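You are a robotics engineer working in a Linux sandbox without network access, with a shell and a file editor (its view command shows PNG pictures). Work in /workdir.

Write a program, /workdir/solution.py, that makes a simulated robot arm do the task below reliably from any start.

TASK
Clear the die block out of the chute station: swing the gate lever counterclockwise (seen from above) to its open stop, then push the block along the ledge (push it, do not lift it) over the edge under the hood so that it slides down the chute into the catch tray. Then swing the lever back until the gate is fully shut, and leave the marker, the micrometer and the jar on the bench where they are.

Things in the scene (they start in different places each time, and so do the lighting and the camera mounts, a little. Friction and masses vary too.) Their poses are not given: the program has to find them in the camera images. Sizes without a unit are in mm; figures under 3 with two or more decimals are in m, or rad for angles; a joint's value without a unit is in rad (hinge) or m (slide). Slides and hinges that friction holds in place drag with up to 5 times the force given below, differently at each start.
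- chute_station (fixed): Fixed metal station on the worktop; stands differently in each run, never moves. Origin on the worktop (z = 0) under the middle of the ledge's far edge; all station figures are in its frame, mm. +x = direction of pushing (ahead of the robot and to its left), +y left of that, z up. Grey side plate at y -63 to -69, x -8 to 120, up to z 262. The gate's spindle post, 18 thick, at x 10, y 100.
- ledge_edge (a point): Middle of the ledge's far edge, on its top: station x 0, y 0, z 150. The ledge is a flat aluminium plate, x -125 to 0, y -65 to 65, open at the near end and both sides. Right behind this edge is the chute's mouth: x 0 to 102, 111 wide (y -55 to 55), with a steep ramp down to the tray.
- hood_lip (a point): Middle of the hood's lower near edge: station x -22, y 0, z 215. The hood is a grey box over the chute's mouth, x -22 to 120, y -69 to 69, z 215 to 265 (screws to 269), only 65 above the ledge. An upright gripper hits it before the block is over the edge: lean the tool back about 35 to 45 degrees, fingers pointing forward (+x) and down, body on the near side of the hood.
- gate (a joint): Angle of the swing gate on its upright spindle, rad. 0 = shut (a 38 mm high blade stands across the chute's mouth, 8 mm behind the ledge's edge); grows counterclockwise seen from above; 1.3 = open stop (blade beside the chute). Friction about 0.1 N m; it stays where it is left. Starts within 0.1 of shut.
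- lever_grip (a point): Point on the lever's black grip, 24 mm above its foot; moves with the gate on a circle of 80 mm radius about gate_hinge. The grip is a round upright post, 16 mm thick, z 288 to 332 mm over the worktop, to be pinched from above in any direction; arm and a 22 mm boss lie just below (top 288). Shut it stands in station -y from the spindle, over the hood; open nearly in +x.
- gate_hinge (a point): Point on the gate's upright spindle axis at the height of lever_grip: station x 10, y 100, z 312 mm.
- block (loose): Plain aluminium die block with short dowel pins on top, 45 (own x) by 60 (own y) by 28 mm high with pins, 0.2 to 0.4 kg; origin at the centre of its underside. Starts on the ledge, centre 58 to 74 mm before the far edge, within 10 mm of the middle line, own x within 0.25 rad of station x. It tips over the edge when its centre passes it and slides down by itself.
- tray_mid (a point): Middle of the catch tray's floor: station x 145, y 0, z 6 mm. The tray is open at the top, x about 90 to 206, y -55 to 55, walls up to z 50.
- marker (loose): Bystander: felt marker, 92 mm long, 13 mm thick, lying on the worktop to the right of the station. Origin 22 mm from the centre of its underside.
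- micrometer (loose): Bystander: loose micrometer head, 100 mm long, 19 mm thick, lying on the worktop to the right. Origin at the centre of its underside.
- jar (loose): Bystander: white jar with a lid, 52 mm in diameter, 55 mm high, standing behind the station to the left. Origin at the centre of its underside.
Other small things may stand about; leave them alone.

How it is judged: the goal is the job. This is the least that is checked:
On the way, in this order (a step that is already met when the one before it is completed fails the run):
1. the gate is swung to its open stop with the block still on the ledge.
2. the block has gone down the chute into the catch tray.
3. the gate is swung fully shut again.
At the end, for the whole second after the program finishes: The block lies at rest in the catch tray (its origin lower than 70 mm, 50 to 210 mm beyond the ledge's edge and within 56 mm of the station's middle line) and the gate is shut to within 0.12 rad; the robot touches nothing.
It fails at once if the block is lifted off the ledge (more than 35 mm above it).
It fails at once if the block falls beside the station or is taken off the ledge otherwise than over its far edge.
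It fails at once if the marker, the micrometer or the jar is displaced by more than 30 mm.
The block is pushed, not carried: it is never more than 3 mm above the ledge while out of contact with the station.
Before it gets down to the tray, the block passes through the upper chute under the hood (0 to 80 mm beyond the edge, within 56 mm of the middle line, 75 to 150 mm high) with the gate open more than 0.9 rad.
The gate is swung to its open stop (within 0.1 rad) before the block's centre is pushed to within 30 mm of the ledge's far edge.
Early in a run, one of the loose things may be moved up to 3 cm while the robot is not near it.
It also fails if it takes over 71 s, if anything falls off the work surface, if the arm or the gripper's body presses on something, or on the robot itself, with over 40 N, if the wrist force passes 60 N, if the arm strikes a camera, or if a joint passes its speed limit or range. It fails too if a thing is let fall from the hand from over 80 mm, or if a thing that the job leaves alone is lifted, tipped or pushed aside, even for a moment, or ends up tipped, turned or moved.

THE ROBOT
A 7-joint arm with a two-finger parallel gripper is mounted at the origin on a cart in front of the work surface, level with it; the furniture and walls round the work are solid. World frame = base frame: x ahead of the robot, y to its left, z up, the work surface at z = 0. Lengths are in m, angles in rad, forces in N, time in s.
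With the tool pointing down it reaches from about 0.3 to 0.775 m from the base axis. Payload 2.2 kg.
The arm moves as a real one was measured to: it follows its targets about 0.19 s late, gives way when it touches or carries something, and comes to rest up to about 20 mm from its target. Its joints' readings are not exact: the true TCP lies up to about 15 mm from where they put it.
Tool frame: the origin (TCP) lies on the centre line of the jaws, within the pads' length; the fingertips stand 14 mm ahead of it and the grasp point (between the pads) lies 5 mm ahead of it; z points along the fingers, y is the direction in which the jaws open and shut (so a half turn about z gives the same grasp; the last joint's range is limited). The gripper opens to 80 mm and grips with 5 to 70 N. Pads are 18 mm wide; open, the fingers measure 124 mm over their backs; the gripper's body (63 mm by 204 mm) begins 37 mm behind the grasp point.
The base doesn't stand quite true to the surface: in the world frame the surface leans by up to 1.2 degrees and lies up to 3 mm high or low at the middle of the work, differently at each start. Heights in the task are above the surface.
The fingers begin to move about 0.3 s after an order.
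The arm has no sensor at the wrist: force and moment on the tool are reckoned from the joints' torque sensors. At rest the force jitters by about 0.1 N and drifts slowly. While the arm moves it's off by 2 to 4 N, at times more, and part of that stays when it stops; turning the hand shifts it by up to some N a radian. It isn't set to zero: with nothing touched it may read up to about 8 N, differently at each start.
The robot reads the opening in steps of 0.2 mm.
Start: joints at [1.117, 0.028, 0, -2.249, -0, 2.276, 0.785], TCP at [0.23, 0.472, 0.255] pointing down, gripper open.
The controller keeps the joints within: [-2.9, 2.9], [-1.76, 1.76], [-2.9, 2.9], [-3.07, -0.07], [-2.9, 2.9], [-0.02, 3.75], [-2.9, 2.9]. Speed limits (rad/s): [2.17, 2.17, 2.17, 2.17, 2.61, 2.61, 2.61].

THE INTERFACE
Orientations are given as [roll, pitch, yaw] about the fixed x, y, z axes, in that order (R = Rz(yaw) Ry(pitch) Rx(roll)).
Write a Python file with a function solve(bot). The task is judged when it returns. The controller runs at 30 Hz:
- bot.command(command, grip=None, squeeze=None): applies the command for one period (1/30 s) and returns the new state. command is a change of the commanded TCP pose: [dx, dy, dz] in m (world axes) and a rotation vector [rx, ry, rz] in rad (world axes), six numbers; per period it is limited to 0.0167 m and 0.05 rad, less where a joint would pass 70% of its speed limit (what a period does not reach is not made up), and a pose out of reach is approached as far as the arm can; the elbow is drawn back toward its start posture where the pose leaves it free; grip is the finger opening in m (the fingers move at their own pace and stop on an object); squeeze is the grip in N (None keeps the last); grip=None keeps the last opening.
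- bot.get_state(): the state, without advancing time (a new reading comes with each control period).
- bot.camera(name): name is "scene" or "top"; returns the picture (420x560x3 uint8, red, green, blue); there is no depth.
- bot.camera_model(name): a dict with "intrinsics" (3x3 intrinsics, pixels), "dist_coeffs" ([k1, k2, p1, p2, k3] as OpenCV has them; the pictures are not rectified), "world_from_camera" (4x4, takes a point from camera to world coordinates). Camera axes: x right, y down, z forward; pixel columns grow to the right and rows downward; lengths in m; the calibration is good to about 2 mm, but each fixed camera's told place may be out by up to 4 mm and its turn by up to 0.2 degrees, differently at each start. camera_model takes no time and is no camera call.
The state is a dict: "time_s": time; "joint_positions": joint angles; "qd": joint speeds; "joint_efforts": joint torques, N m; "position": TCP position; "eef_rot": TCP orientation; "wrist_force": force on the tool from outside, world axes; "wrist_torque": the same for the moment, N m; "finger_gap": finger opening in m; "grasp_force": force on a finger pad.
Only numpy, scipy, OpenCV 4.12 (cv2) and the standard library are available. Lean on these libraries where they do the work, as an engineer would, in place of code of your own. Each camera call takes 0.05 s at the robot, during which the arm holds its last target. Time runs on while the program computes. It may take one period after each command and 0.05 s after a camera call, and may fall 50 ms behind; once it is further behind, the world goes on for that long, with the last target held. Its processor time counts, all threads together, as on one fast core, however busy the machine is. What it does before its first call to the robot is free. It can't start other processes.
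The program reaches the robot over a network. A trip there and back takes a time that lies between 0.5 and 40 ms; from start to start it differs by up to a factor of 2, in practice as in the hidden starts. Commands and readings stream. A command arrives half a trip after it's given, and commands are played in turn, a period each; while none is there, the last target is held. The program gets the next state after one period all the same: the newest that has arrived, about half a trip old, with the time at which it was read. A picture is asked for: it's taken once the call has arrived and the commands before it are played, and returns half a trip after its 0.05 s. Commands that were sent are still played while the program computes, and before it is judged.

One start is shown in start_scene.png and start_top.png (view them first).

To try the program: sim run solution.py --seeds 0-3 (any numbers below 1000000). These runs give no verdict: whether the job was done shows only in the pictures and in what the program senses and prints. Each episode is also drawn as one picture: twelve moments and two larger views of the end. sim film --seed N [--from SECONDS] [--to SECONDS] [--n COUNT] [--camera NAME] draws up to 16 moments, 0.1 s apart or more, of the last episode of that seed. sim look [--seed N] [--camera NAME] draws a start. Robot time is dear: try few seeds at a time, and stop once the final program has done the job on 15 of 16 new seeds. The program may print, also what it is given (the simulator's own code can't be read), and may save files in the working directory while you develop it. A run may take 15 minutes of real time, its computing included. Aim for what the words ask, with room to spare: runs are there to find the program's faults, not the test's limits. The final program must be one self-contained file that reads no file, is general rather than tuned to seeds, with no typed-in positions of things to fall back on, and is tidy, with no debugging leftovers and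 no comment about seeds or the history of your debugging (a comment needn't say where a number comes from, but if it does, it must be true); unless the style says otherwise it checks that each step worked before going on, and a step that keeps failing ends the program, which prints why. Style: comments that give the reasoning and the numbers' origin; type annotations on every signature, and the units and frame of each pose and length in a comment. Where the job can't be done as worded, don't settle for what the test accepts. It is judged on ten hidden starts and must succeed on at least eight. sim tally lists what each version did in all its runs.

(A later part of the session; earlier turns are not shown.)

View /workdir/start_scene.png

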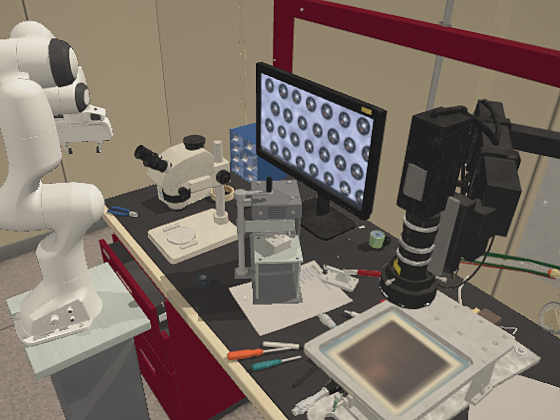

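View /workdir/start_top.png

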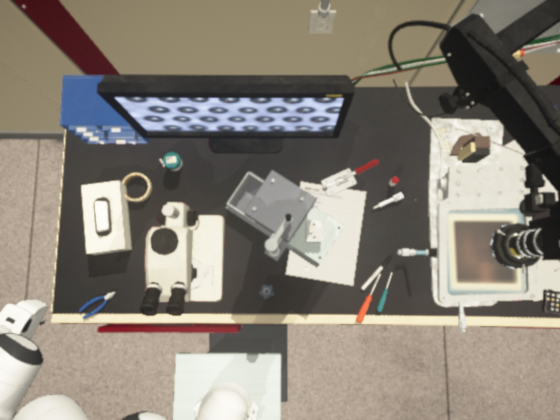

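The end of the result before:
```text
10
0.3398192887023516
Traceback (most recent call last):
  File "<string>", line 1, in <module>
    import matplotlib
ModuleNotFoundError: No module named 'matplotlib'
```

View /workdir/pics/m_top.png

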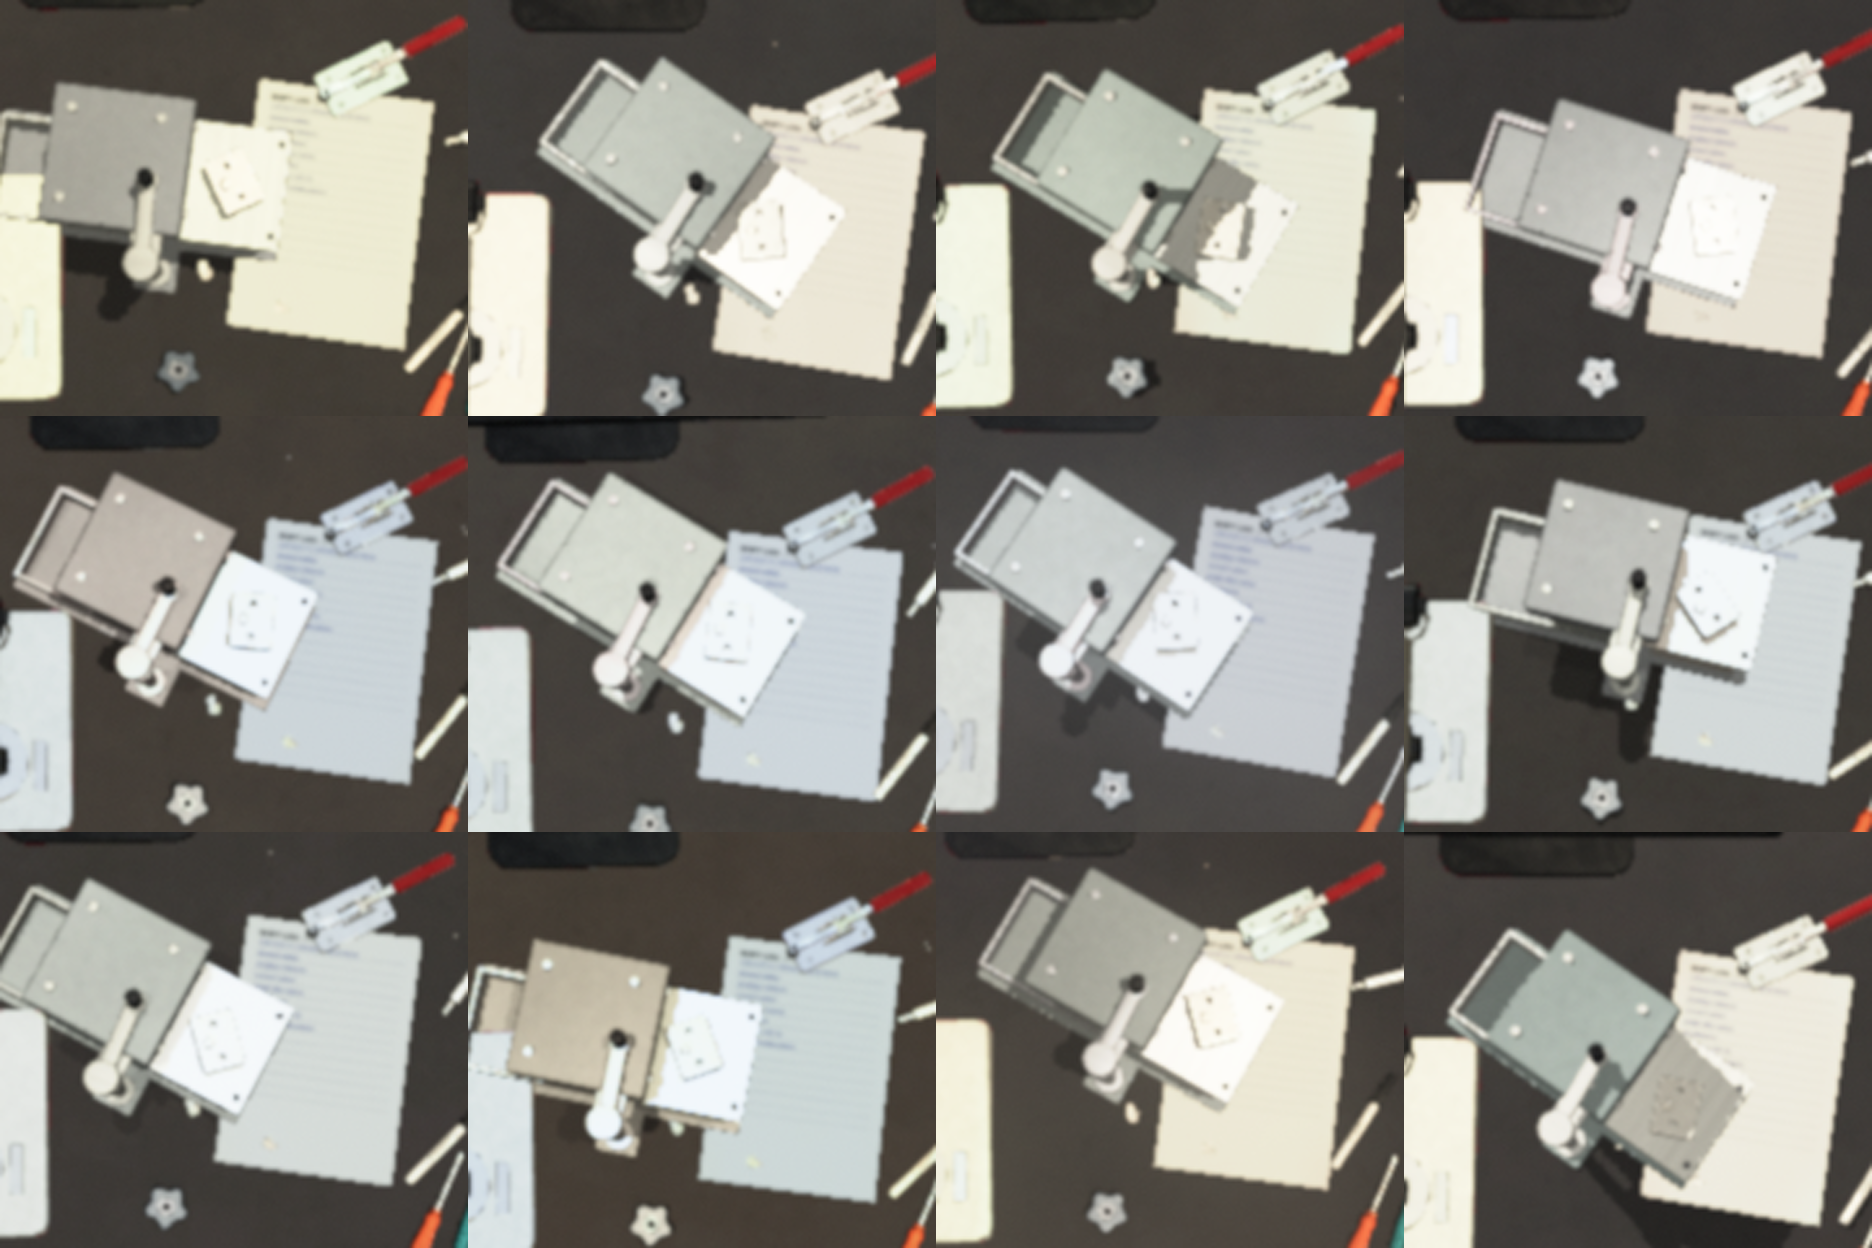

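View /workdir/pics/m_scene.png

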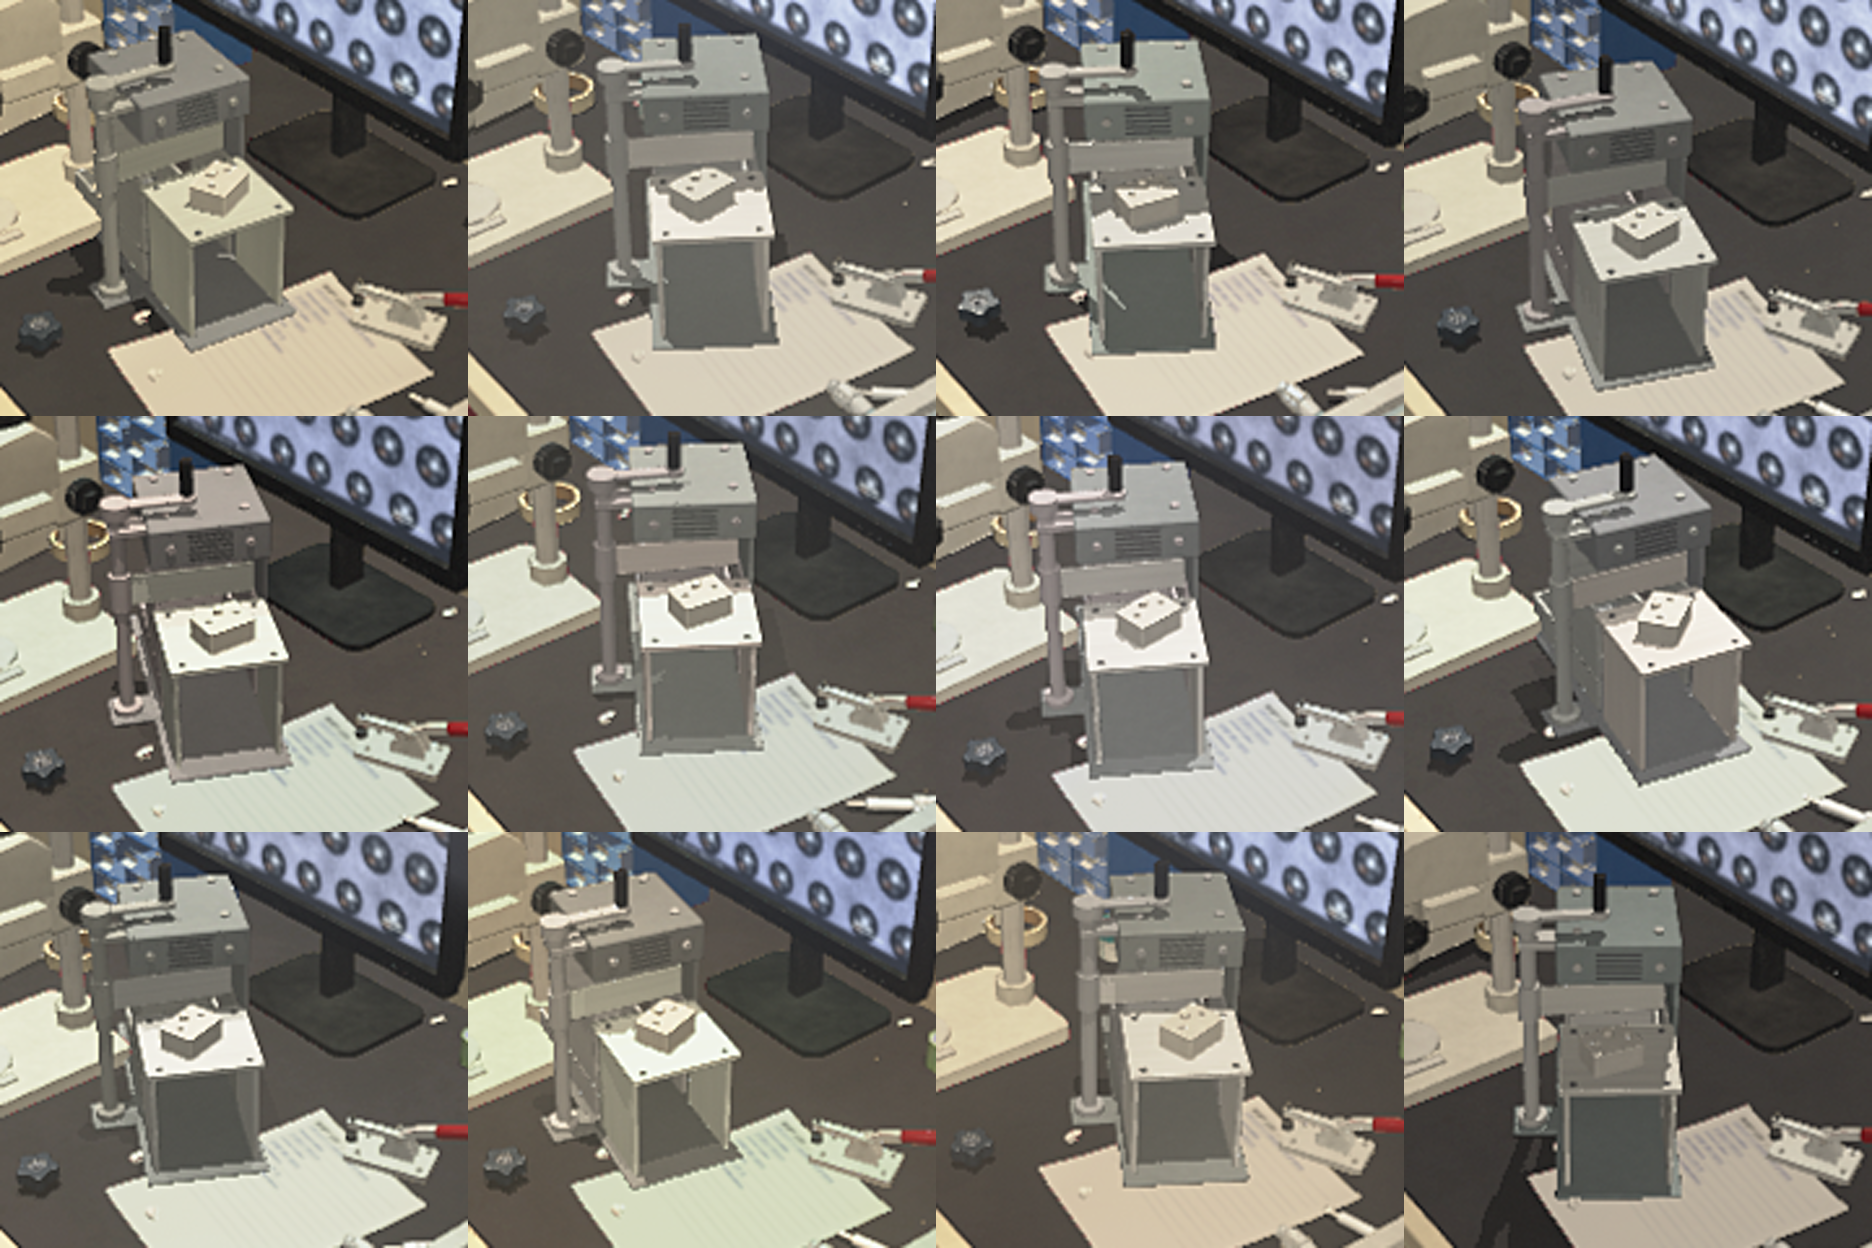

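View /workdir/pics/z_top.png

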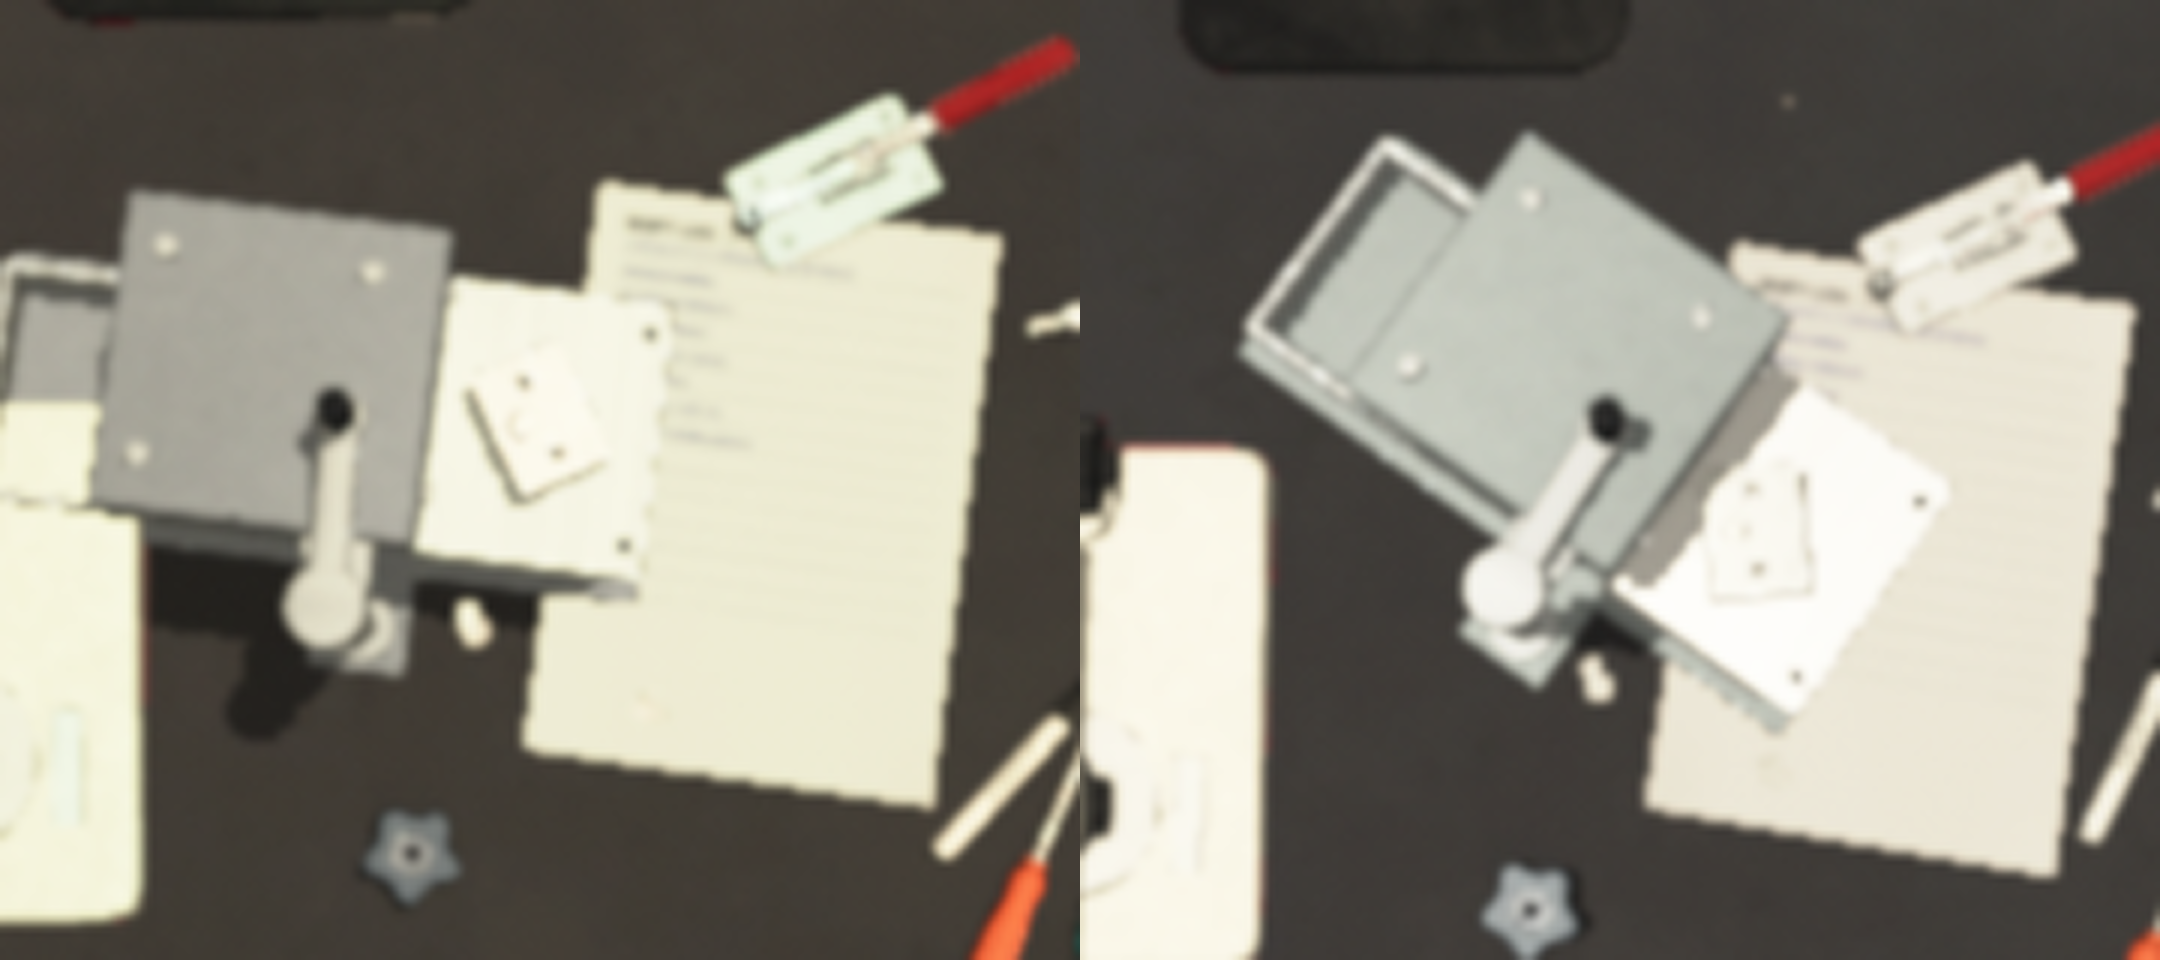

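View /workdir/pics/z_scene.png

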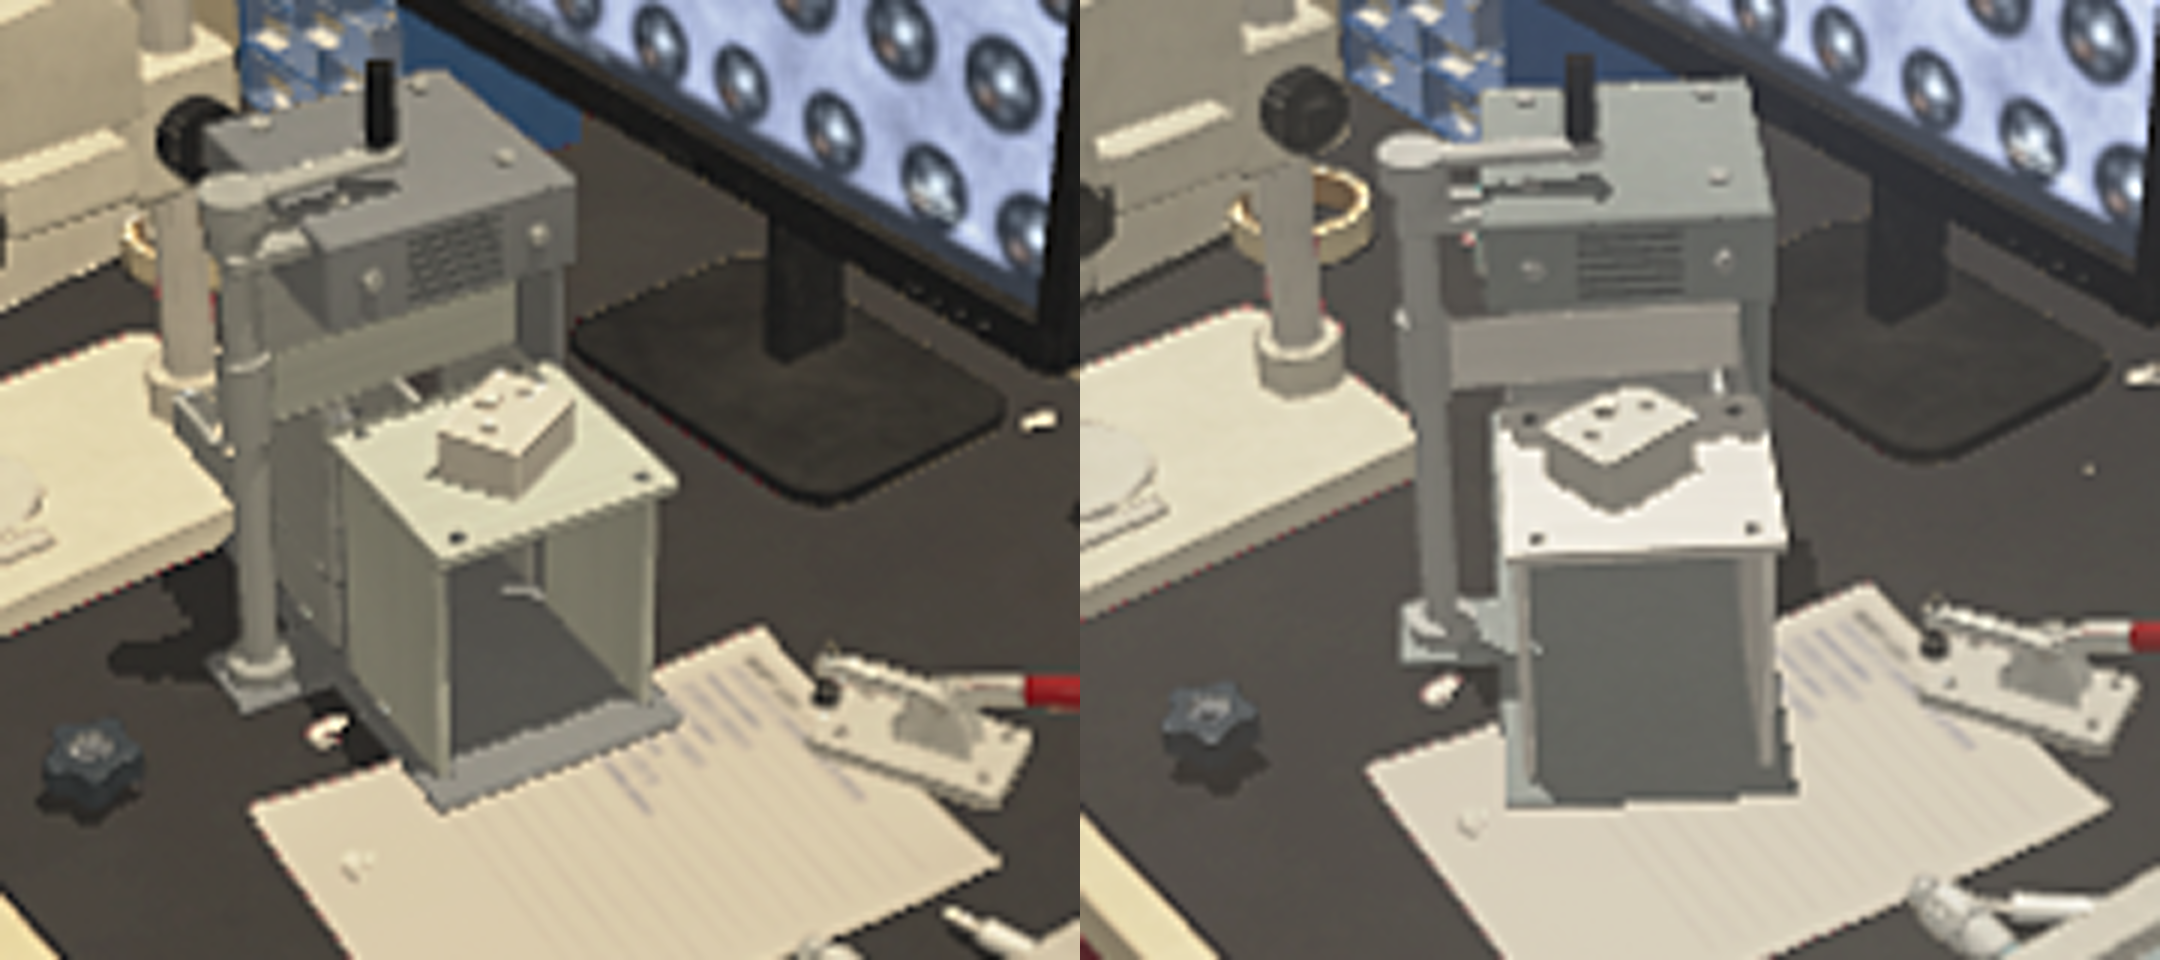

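```bash
cd /workdir; cat > vis.py <<'E'
from __future__ import annotations
from dataclasses import dataclass
from typing import Any, Callable
import cv2
import numpy as np
from scipy.ndimage import map_coordinates
from scipy.optimize import least_squares
from scipy.spatial.transform import Rotation

cv2.setNumThreads(1)
Array = np.ndarray
CAMERAS = ("scene", "top")
LEDGE_Z = 0.150
LEDGE_NEAR_X = -0.125
LEDGE_HALF_Y = 0.065
HOOD_NEAR_X, HOOD_FAR_X = -0.022, 0.120
HOOD_HALF_Y = 0.069
HOOD_LOW_Z, HOOD_TOP_Z = 0.215, 0.265
HINGE = np.array([0.010, 0.100, 0.312])
LEVER_RADIUS = 0.080
GRIP_RADIUS = 0.008
GRIP_LOW_Z, GRIP_TOP_Z = 0.288, 0.332
POST_RADIUS = 0.009
BLOCK_HALF = np.array([0.0225, 0.030])
BLOCK_HEIGHT = 0.024


def pose_matrix(position: Array, rpy: Array) -> Array:
    pose = np.eye(4)
    pose[:3, :3] = Rotation.from_euler("xyz", rpy).as_matrix()
    pose[:3, 3] = position
    return pose


@dataclass
class View:
    """One camera with the pose of some frame in it."""
    intrinsics: Array
    distortion: Array
    camera_from_frame: Array
    shift: Array

    def of(self, pose: Array, shift: Array = np.zeros(2)) -> View:
        return View(self.intrinsics, self.distortion, self.camera_from_frame @ pose, self.shift + shift)

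    def eye(self) -> Array:
        return np.linalg.inv(self.camera_from_frame)[:3, 3]

    def project(self, points: Array) -> Array:
        p = points @ self.camera_from_frame[:3, :3].T + self.camera_from_frame[:3, 3]
        x, y = p[..., 0] / p[..., 2], p[..., 1] / p[..., 2]
        k1, k2, p1, p2, k3 = self.distortion
        r2 = x * x + y * y
        radial = 1 + r2 * (k1 + r2 * (k2 + r2 * k3))
        u = x * radial + 2 * p1 * x * y + p2 * (r2 + 2 * x * x)
        v = y * radial + 2 * p2 * x * y + p1 * (r2 + 2 * y * y)
        return np.stack([u, v], -1) * self.intrinsics[0, 0] + self.intrinsics[:2, 2] + self.shift


def make_view(model):
    return View(np.asarray(model["intrinsics"]), np.asarray(model["dist_coeffs"]), np.linalg.inv(model["world_from_camera"]), np.zeros(2))


def sample(image: Array, pixels: Array) -> Array:
    flat = pixels.reshape(-1, pixels.shape[-2], 2).astype(np.float32)
    values = cv2.remap(image, flat, None, cv2.INTER_LINEAR, borderMode=cv2.BORDER_REPLICATE)
    return values.reshape(pixels.shape[:-1] + image.shape[2:])


def edge_points(segments: list, spacing: float) -> tuple[Array, Array]:
    points, tangents = [], []
    for a, b in np.array(segments, float):
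        length = np.linalg.norm(b - a)
        count = max(2, round(length / spacing))
        points.append(a + np.outer((np.arange(count) + 1) / (count + 1), b - a))
        tangents.append(np.tile((b - a) / length, (count, 1)))
    return np.vstack(points), np.vstack(tangents)


def project_edges(view: View, points: Array, tangents: Array) -> tuple[Array, Array]:
    pixels = view.project(points)
    along = view.project(points + 0.001 * tangents) - pixels
    along /= np.linalg.norm(along, axis=-1, keepdims=True)
    return pixels, np.stack([-along[..., 1], along[..., 0]], -1)


def gradients(image: Array) -> Array:
    grey = cv2.GaussianBlur(np.log(image.mean(axis=2) + 20), (0, 0), 0.7)
    return np.dstack([cv2.Sobel(grey, cv2.CV_32F, 1, 0), cv2.Sobel(grey, cv2.CV_32F, 0, 1)]) / 8


def edge_support(gradient: Array, pixels: Array, normals: Array, soft: float = 0.02) -> Array:
    g = sample(gradient, pixels)
    across = np.abs(g[..., 0] * normals[..., 0] + g[..., 1] * normals[..., 1])
    along = np.abs(g[..., 0] * normals[..., 1] - g[..., 1] * normals[..., 0])
    return (across - along) / (across + along + soft)


def station_edges(name: str, eye: Array) -> list:
    x0, x1, y, z = HOOD_NEAR_X, HOOD_FAR_X, HOOD_HALF_Y, HOOD_TOP_Z
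    xl, yl, zl = LEDGE_NEAR_X, LEDGE_HALF_Y, LEDGE_Z
    edges = [((x0, -y, z), (x1, -y, z)), ((x1, -y, z), (x1, y, z)), ((x1, y, z), (0.035, y, z)),
             ((x0, y, z), (x0, -y, z)),
             ((xl, -yl, zl), (-0.04, -yl, zl)), ((xl, yl, zl), (-0.04, yl, zl))]
    if name == "top":
        edges.append(((xl, -yl, zl), (xl, yl, zl)))
    else:
        side = np.cross([0, 0, 1], eye - HINGE)
        side *= POST_RADIUS / np.linalg.norm(side)
        edges += [((x0, -y, HOOD_LOW_Z), (x0, y, HOOD_LOW_Z)), ((x0, -y, HOOD_LOW_Z), (x0, -y, z)),
                  ((xl, -yl, zl), (xl, yl, zl))]
        for s in (side, -side):
            edges.append(((HINGE[0] + s[0], HINGE[1] + s[1], 0.04), (HINGE[0] + s[0], HINGE[1] + s[1], 0.14)))
    return edges


def station_candidates(view: View, image: Array, count: int) -> list[Array]:
    cell, size = 0.004, 300
    centre = np.array([0.55, 0.0])
    axis = (np.arange(size) - (size - 1) / 2) * cell
    grid = np.dstack(np.meshgrid(axis, axis)) + centre
    grey = np.log(image.mean(axis=2) + 20)
    planes = {z: cv2.GaussianBlur(sample(grey, view.project(np.dstack([grid, np.full((size, size), z)]))), (0, 0), 1.0)
              for z in (HOOD_TOP_Z, LEDGE_Z)}
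    edges = np.array(station_edges("top", view.eye()))
    found = []
    for yaw in np.radians(np.arange(-15, 110, 3)):
        turn = cv2.getRotationMatrix2D(((size - 1) / 2,) * 2, np.degrees(yaw), 1)
        across_x = {}
        for z, plane in planes.items():
            turned = cv2.warpAffine(plane, turn, (size, size), borderMode=cv2.BORDER_REPLICATE)
            gx, gy = np.abs(cv2.Sobel(turned, -1, 1, 0)), np.abs(cv2.Sobel(turned, -1, 0, 1))
            across_x[z] = (gx - gy) / (gx + gy + 0.2)
        score = np.zeros((size, size), np.float32)
        for a, b in edges:
            w, h = np.round(np.abs(b - a)[:2] / cell).astype(int) + 1
            mean = cv2.blur(across_x[a[2]], (w, h)) * (1 if h > w else -1)
            dx, dy = np.round((a + b)[:2] / 2 / cell).astype(int)
            score += np.roll(mean, (-dy, -dx), (0, 1))
        _, best, _, (col, row) = cv2.minMaxLoc(score)
        xy = centre + Rotation.from_euler("z", yaw).apply([axis[col], axis[row], 0])[:2]
        found.append((best / len(edges), np.array([*xy, yaw])))
    found.sort(key=lambda item: -item[0])
    return found[:count]


def nearest_edges(gradient: Array, pixels: Array, normals: Array, reach: float) -> tuple[Array, Array]:
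    offsets = np.arange(-reach, reach + 0.01, 0.125)
    g = sample(gradient, pixels[:, None] + offsets[None, :, None] * normals[:, None])
    strength = np.abs(np.einsum("nkc,nc->nk", g, normals))
    peak = (strength[:, 1:-1] >= strength[:, :-2]) & (strength[:, 1:-1] > strength[:, 2:])
    merit = peak * np.sqrt(strength[:, 1:-1]) * np.exp(-(offsets[1:-1] / reach) ** 2)
    best = merit.argmax(axis=1) + 1
    s = strength[np.arange(len(best)), best] * (merit.max(axis=1) > 0)
    return pixels + offsets[best, None] * normals, s / (s + 0.02)


def fit_station(views, grads, start):
    def place(p):
        pose = pose_matrix(p[:3], p[3:6])
        return {n: views[n].of(pose, p[6 + 2 * i:8 + 2 * i]) for i, n in enumerate(CAMERAS)}
    p = np.array([start[0], start[1], 0, 0, 0, start[2], 0, 0, 0, 0], float)
    model = {n: edge_points(station_edges(n, v.eye()), 0.005) for n, v in place(p).items()}
    # slide the scene outline over its picture
    for i, (n, v) in enumerate(place(p).items()):
        pixels, normals = project_edges(v, *model[n])
        shifts = np.mgrid[-7:8, -7:8].reshape(2, -1).T
        p[6 + 2 * i:8 + 2 * i] = shifts[edge_support(grads[n], pixels + shifts[:, None], normals).mean(1).argmax()]
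    prior = np.array([0, 0, 1 / 0.003, 1 / 0.01, 1 / 0.01, 0, .7, .7, .7, .7])
    for reach in (3, 2, 1.5, 1.5):
        seen = {}
        for n, v in place(p).items():
            pixels, normals = project_edges(v, *model[n])
            seen[n] = (*nearest_edges(grads[n], pixels, normals, reach), normals)
        def residuals(q):
            r = [((v.project(model[n][0]) - seen[n][0]) * seen[n][2]).sum(1) * seen[n][1] for n, v in place(q).items()]
            r = np.concatenate(r)
            return np.concatenate([0.7 * np.arcsinh(r / 0.4) * 0.6, q * prior])
        p = least_squares(residuals, p, x_scale=[.002] * 3 + [.01] * 3 + [1] * 4, max_nfev=8).x
    fitted = place(p)
    sup = [edge_support(grads[n], *project_edges(v, *model[n])).mean() for n, v in fitted.items()]
    return p, fitted, sup


def grip_position(angle):
    angle = np.asarray(angle)
    return HINGE + LEVER_RADIUS * np.stack([np.sin(angle), -np.cos(angle), 0 * angle], -1)


def gate_angle(views, images):
    angles = np.arange(-0.3, 1.6, 0.005)
    darkness = 0
    for n, v in views.items():
        side = np.cross([0, 0, 1], v.eye() - HINGE); side /= np.linalg.norm(side)
        pts = np.array([side * s + [0, 0, z] for s in np.linspace(-.007, .007, 7) for z in np.linspace(-0.016, 0.018, 8)])
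        darkness = darkness + np.log(sample(images[n].max(axis=2), v.project(grip_position(angles)[:, None] + pts)) + 10).mean(1)
    return angles[darkness.argmin()], np.median(darkness) - darkness.min()


def block_edges(yaw, eye, name, h=None):
    h = h or BLOCK_HEIGHT
    turn = Rotation.from_euler("z", yaw)
    corners = turn.apply(np.array([[1, 1, 0], [-1, 1, 0], [-1, -1, 0], [1, -1, 0]]) * [*BLOCK_HALF, 0]) + [0, 0, LEDGE_Z]
    up = np.array([0, 0, h])
    edges = []
    for a, b in zip(corners, np.roll(corners, -1, 0)):
        edges.append((a + up, b + up))
        if name == "scene" and np.dot(np.cross(b - a, up), eye - a) > 0:
            edges += [(a, b), (a, a + up), (b, b + up)]
    return edges


def block_search(views, grads, xs, ys, yaws, h=None):
    offsets = np.array([[x, y, 0] for x in xs for y in ys])
    mid = offsets.mean(0)
    best = (-1, None)
    for yaw in yaws:
        score = 0
        for n, v in views.items():
            points, tangents = edge_points(block_edges(yaw, v.eye() - mid, n, h), 0.007)
            pixels, normals = project_edges(v, points + mid, tangents)
            c = points.mean(0)
            moves = v.project(c + offsets) - v.project(c + mid)
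            score = score + edge_support(grads[n], (pixels + moves[:, None]).astype(np.float32), normals.astype(np.float32), 0.015).mean(1) * (0.65 if n == "scene" else 0.35)
        if score.max() > best[0]:
            best = (score.max(), np.array([*offsets[score.argmax(), :2], yaw]))
    return best


def find_block(views, grads, h=None):
    s, p = block_search(views, grads, np.arange(-.11, -.015, .002), np.arange(-.044, .045, .002), np.radians(np.arange(-90, 90, 5)), h)
    f = np.linspace(-1, 1, 13)
    return block_search(views, grads, p[0] + .003 * f, p[1] + .003 * f, p[2] + .09 * f, h)
E
cat > t1.py <<'E'
from vis import *
from view import D
import time
tiles={n:[] for n in CAMERAS}
for d in D:
    t=time.process_time()
    V={n:make_view(d[n+'_m']) for n in CAMERAS}
    I={n:np.mean(d[n],0).astype('float32') for n in CAMERAS}
    G={n:gradients(I[n]) for n in CAMERAS}
    c=station_candidates(V['top'],I['top'],40)
    other=[s for s,q in c if np.linalg.norm(q[:2]-c[0][1][:2])>.03]
    t1=time.process_time()
    p,F,sup=fit_station(V,G,c[0][1])
    t2=time.process_time()
    a,dk=gate_angle(F,I)
    bs,b=find_block(F,G)
    np.set_printoptions(precision=3,suppress=True,linewidth=200)
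    print(round(c[0][0],2),np.round(other[:1],2),p,np.round(sup,2),'gate %.3f %.2f'%(a,dk),'%.2f'%bs,b,'t %.2f %.2f %.2f'%(t1-t,t2-t1,time.process_time()-t2), np.array([block_search(F,G,b[0]+np.linspace(-.004,.004,9),b[1]+np.linspace(-.002,.002,5),[b[2]],h)[0] for h in (.02,.022,.024,.026,.028)]))
    for n in CAMERAS:
        c0=F[n].project(np.array([-.01,0,.2])).astype(int)-60
        im=cv2.resize(I[n][c0[1]:c0[1]+120,c0[0]:c0[0]+120,::-1].astype('uint8'),None,fx=4,fy=4,interpolation=cv2.INTER_CUBIC)
        pts=np.vstack([edge_points(station_edges(n,F[n].eye()),.005)[0],edge_points(block_edges(b[2],F[n].eye(),n),.005)[0]+[*b[:2],0],grip_position(a)+[[0,0,-.024],[0,0,0],[0,0,.02]]])
        for u in (F[n].project(pts)-c0+.5)*4-.5: cv2.circle(im,tuple(np.round(u).astype(int)),1,(0,0,255),-1)
        tiles[n].append(im)
for n in CAMERAS: cv2.imwrite(f'pics/f_{n}.png',np.vstack([np.hstack(tiles[n][i:i+4]) for i in range(0,12,4)]))
E
python3 t1.py
```

View /workdir/pics/f_scene.png

View /workdir/pics/f_top.png

```text
0.49 [0.4] [ 0.552 -0.111 -0.001  0.014 -0.006  1.43   0.401  0.112 -0.747  1.193] [0.6  0.55] gate 0.070 2.10 0.51 [-0.066 -0.003  0.524] t 0.15 0.05 0.21 [0.398 0.459 0.509 0.516 0.529]
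0.44 [0.41] [ 0.559 -0.177  0.001  0.007 -0.003  0.944 -0.591 -0.682 -0.791 -0.902] [0.67 0.55] gate -0.010 1.52 0.43 [-0.095  0.043 -1.511] t 0.15 0.05 0.20 [0.419 0.428 0.432 0.432 0.419]
0.4 [0.38] [ 0.38  -0.519  0.004 -0.001  0.005  1.636  1.112 -2.097  1.411  2.511] [0.03 0.33] gate 0.005 0.94 0.30 [-0.063 -0.031 -0.16 ] t 0.13 0.05 0.21 [0.213 0.246 0.297 0.309 0.309]
0.49 [0.41] [ 0.524 -0.181 -0.001 -0.018 -0.008  1.247 -0.21   1.173  0.594 -0.172] [0.61 0.57] gate 1.595 1.48 0.52 [-0.065 -0.003  0.421] t 0.13 0.05 0.21 [0.476 0.504 0.52  0.483 0.467]
0.55 [0.41] [ 0.567 -0.13  -0.001  0.005 -0.006  1.089 -0.132  0.334 -0.626 -0.271] [0.58 0.67] gate 0.005 1.79 0.49 [-0.066 -0.002  0.394] t 0.14 0.05 0.22 [0.443 0.46  0.486 0.486 0.495]
0.57 [0.41] [ 0.575 -0.153  0.     0.005  0.009  0.986 -0.596  0.012 -0.227  0.214] [0.62 0.66] gate 0.035 1.54 0.53 [-0.058 -0.004  0.421] t 0.14 0.05 0.22 [0.458 0.502 0.534 0.532 0.527]
0.57 [0.42] [ 0.552 -0.133  0.002  0.009  0.007  0.999 -0.733 -0.552 -0.213 -0.067] [0.6  0.68] gate 0.005 1.59 0.49 [-0.053 -0.007  0.611] t 0.13 0.05 0.22 [0.448 0.477 0.494 0.498 0.489]
0.56 [0.39] [ 0.577 -0.17   0.001  0.006 -0.002  1.333 -1.525  0.035  0.492 -0.537] [0.63 0.6 ] gate 0.025 1.91 0.54 [-0.059  0.006  0.8  ] t 0.15 0.06 0.23 [0.46  0.494 0.541 0.536 0.532]
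0.54 [0.42] [ 0.557 -0.121 -0.001  0.001 -0.01   1.059 -0.43   0.139 -0.831 -0.977] [0.58 0.65] gate 0.035 1.80 0.51 [-0.064  0.007  0.785] t 0.16 0.06 0.21 [0.418 0.476 0.513 0.526 0.531]
0.54 [0.39] [ 0.542 -0.113 -0.     0.002 -0.004  1.351 -0.193 -0.498 -0.327  0.646] [0.57 0.6 ] gate 0.000 1.75 0.51 [-0.054 -0.004  0.539] t 0.14 0.05 0.23 [0.434 0.474 0.511 0.514 0.504]
0.6 [0.39] [ 0.58  -0.18   0.001  0.014 -0.011  1.022 -0.297 -1.016 -0.587  0.372] [0.68 0.7 ] gate 0.095 1.05 0.47 [-0.057 -0.009  0.8  ] t 0.15 0.05 0.24 [0.42  0.453 0.472 0.472 0.47 ]
0.55 [0.39] [ 0.522 -0.156 -0.003 -0.01   0.018  0.959 -0.121  0.553  0.841  0.41 ] [0.61 0.59] gate 0.040 1.59 0.37 [-0.094  0.042 -1.541] t 0.17 0.06 0.24 [0.347 0.357 0.368 0.352 0.341]
```

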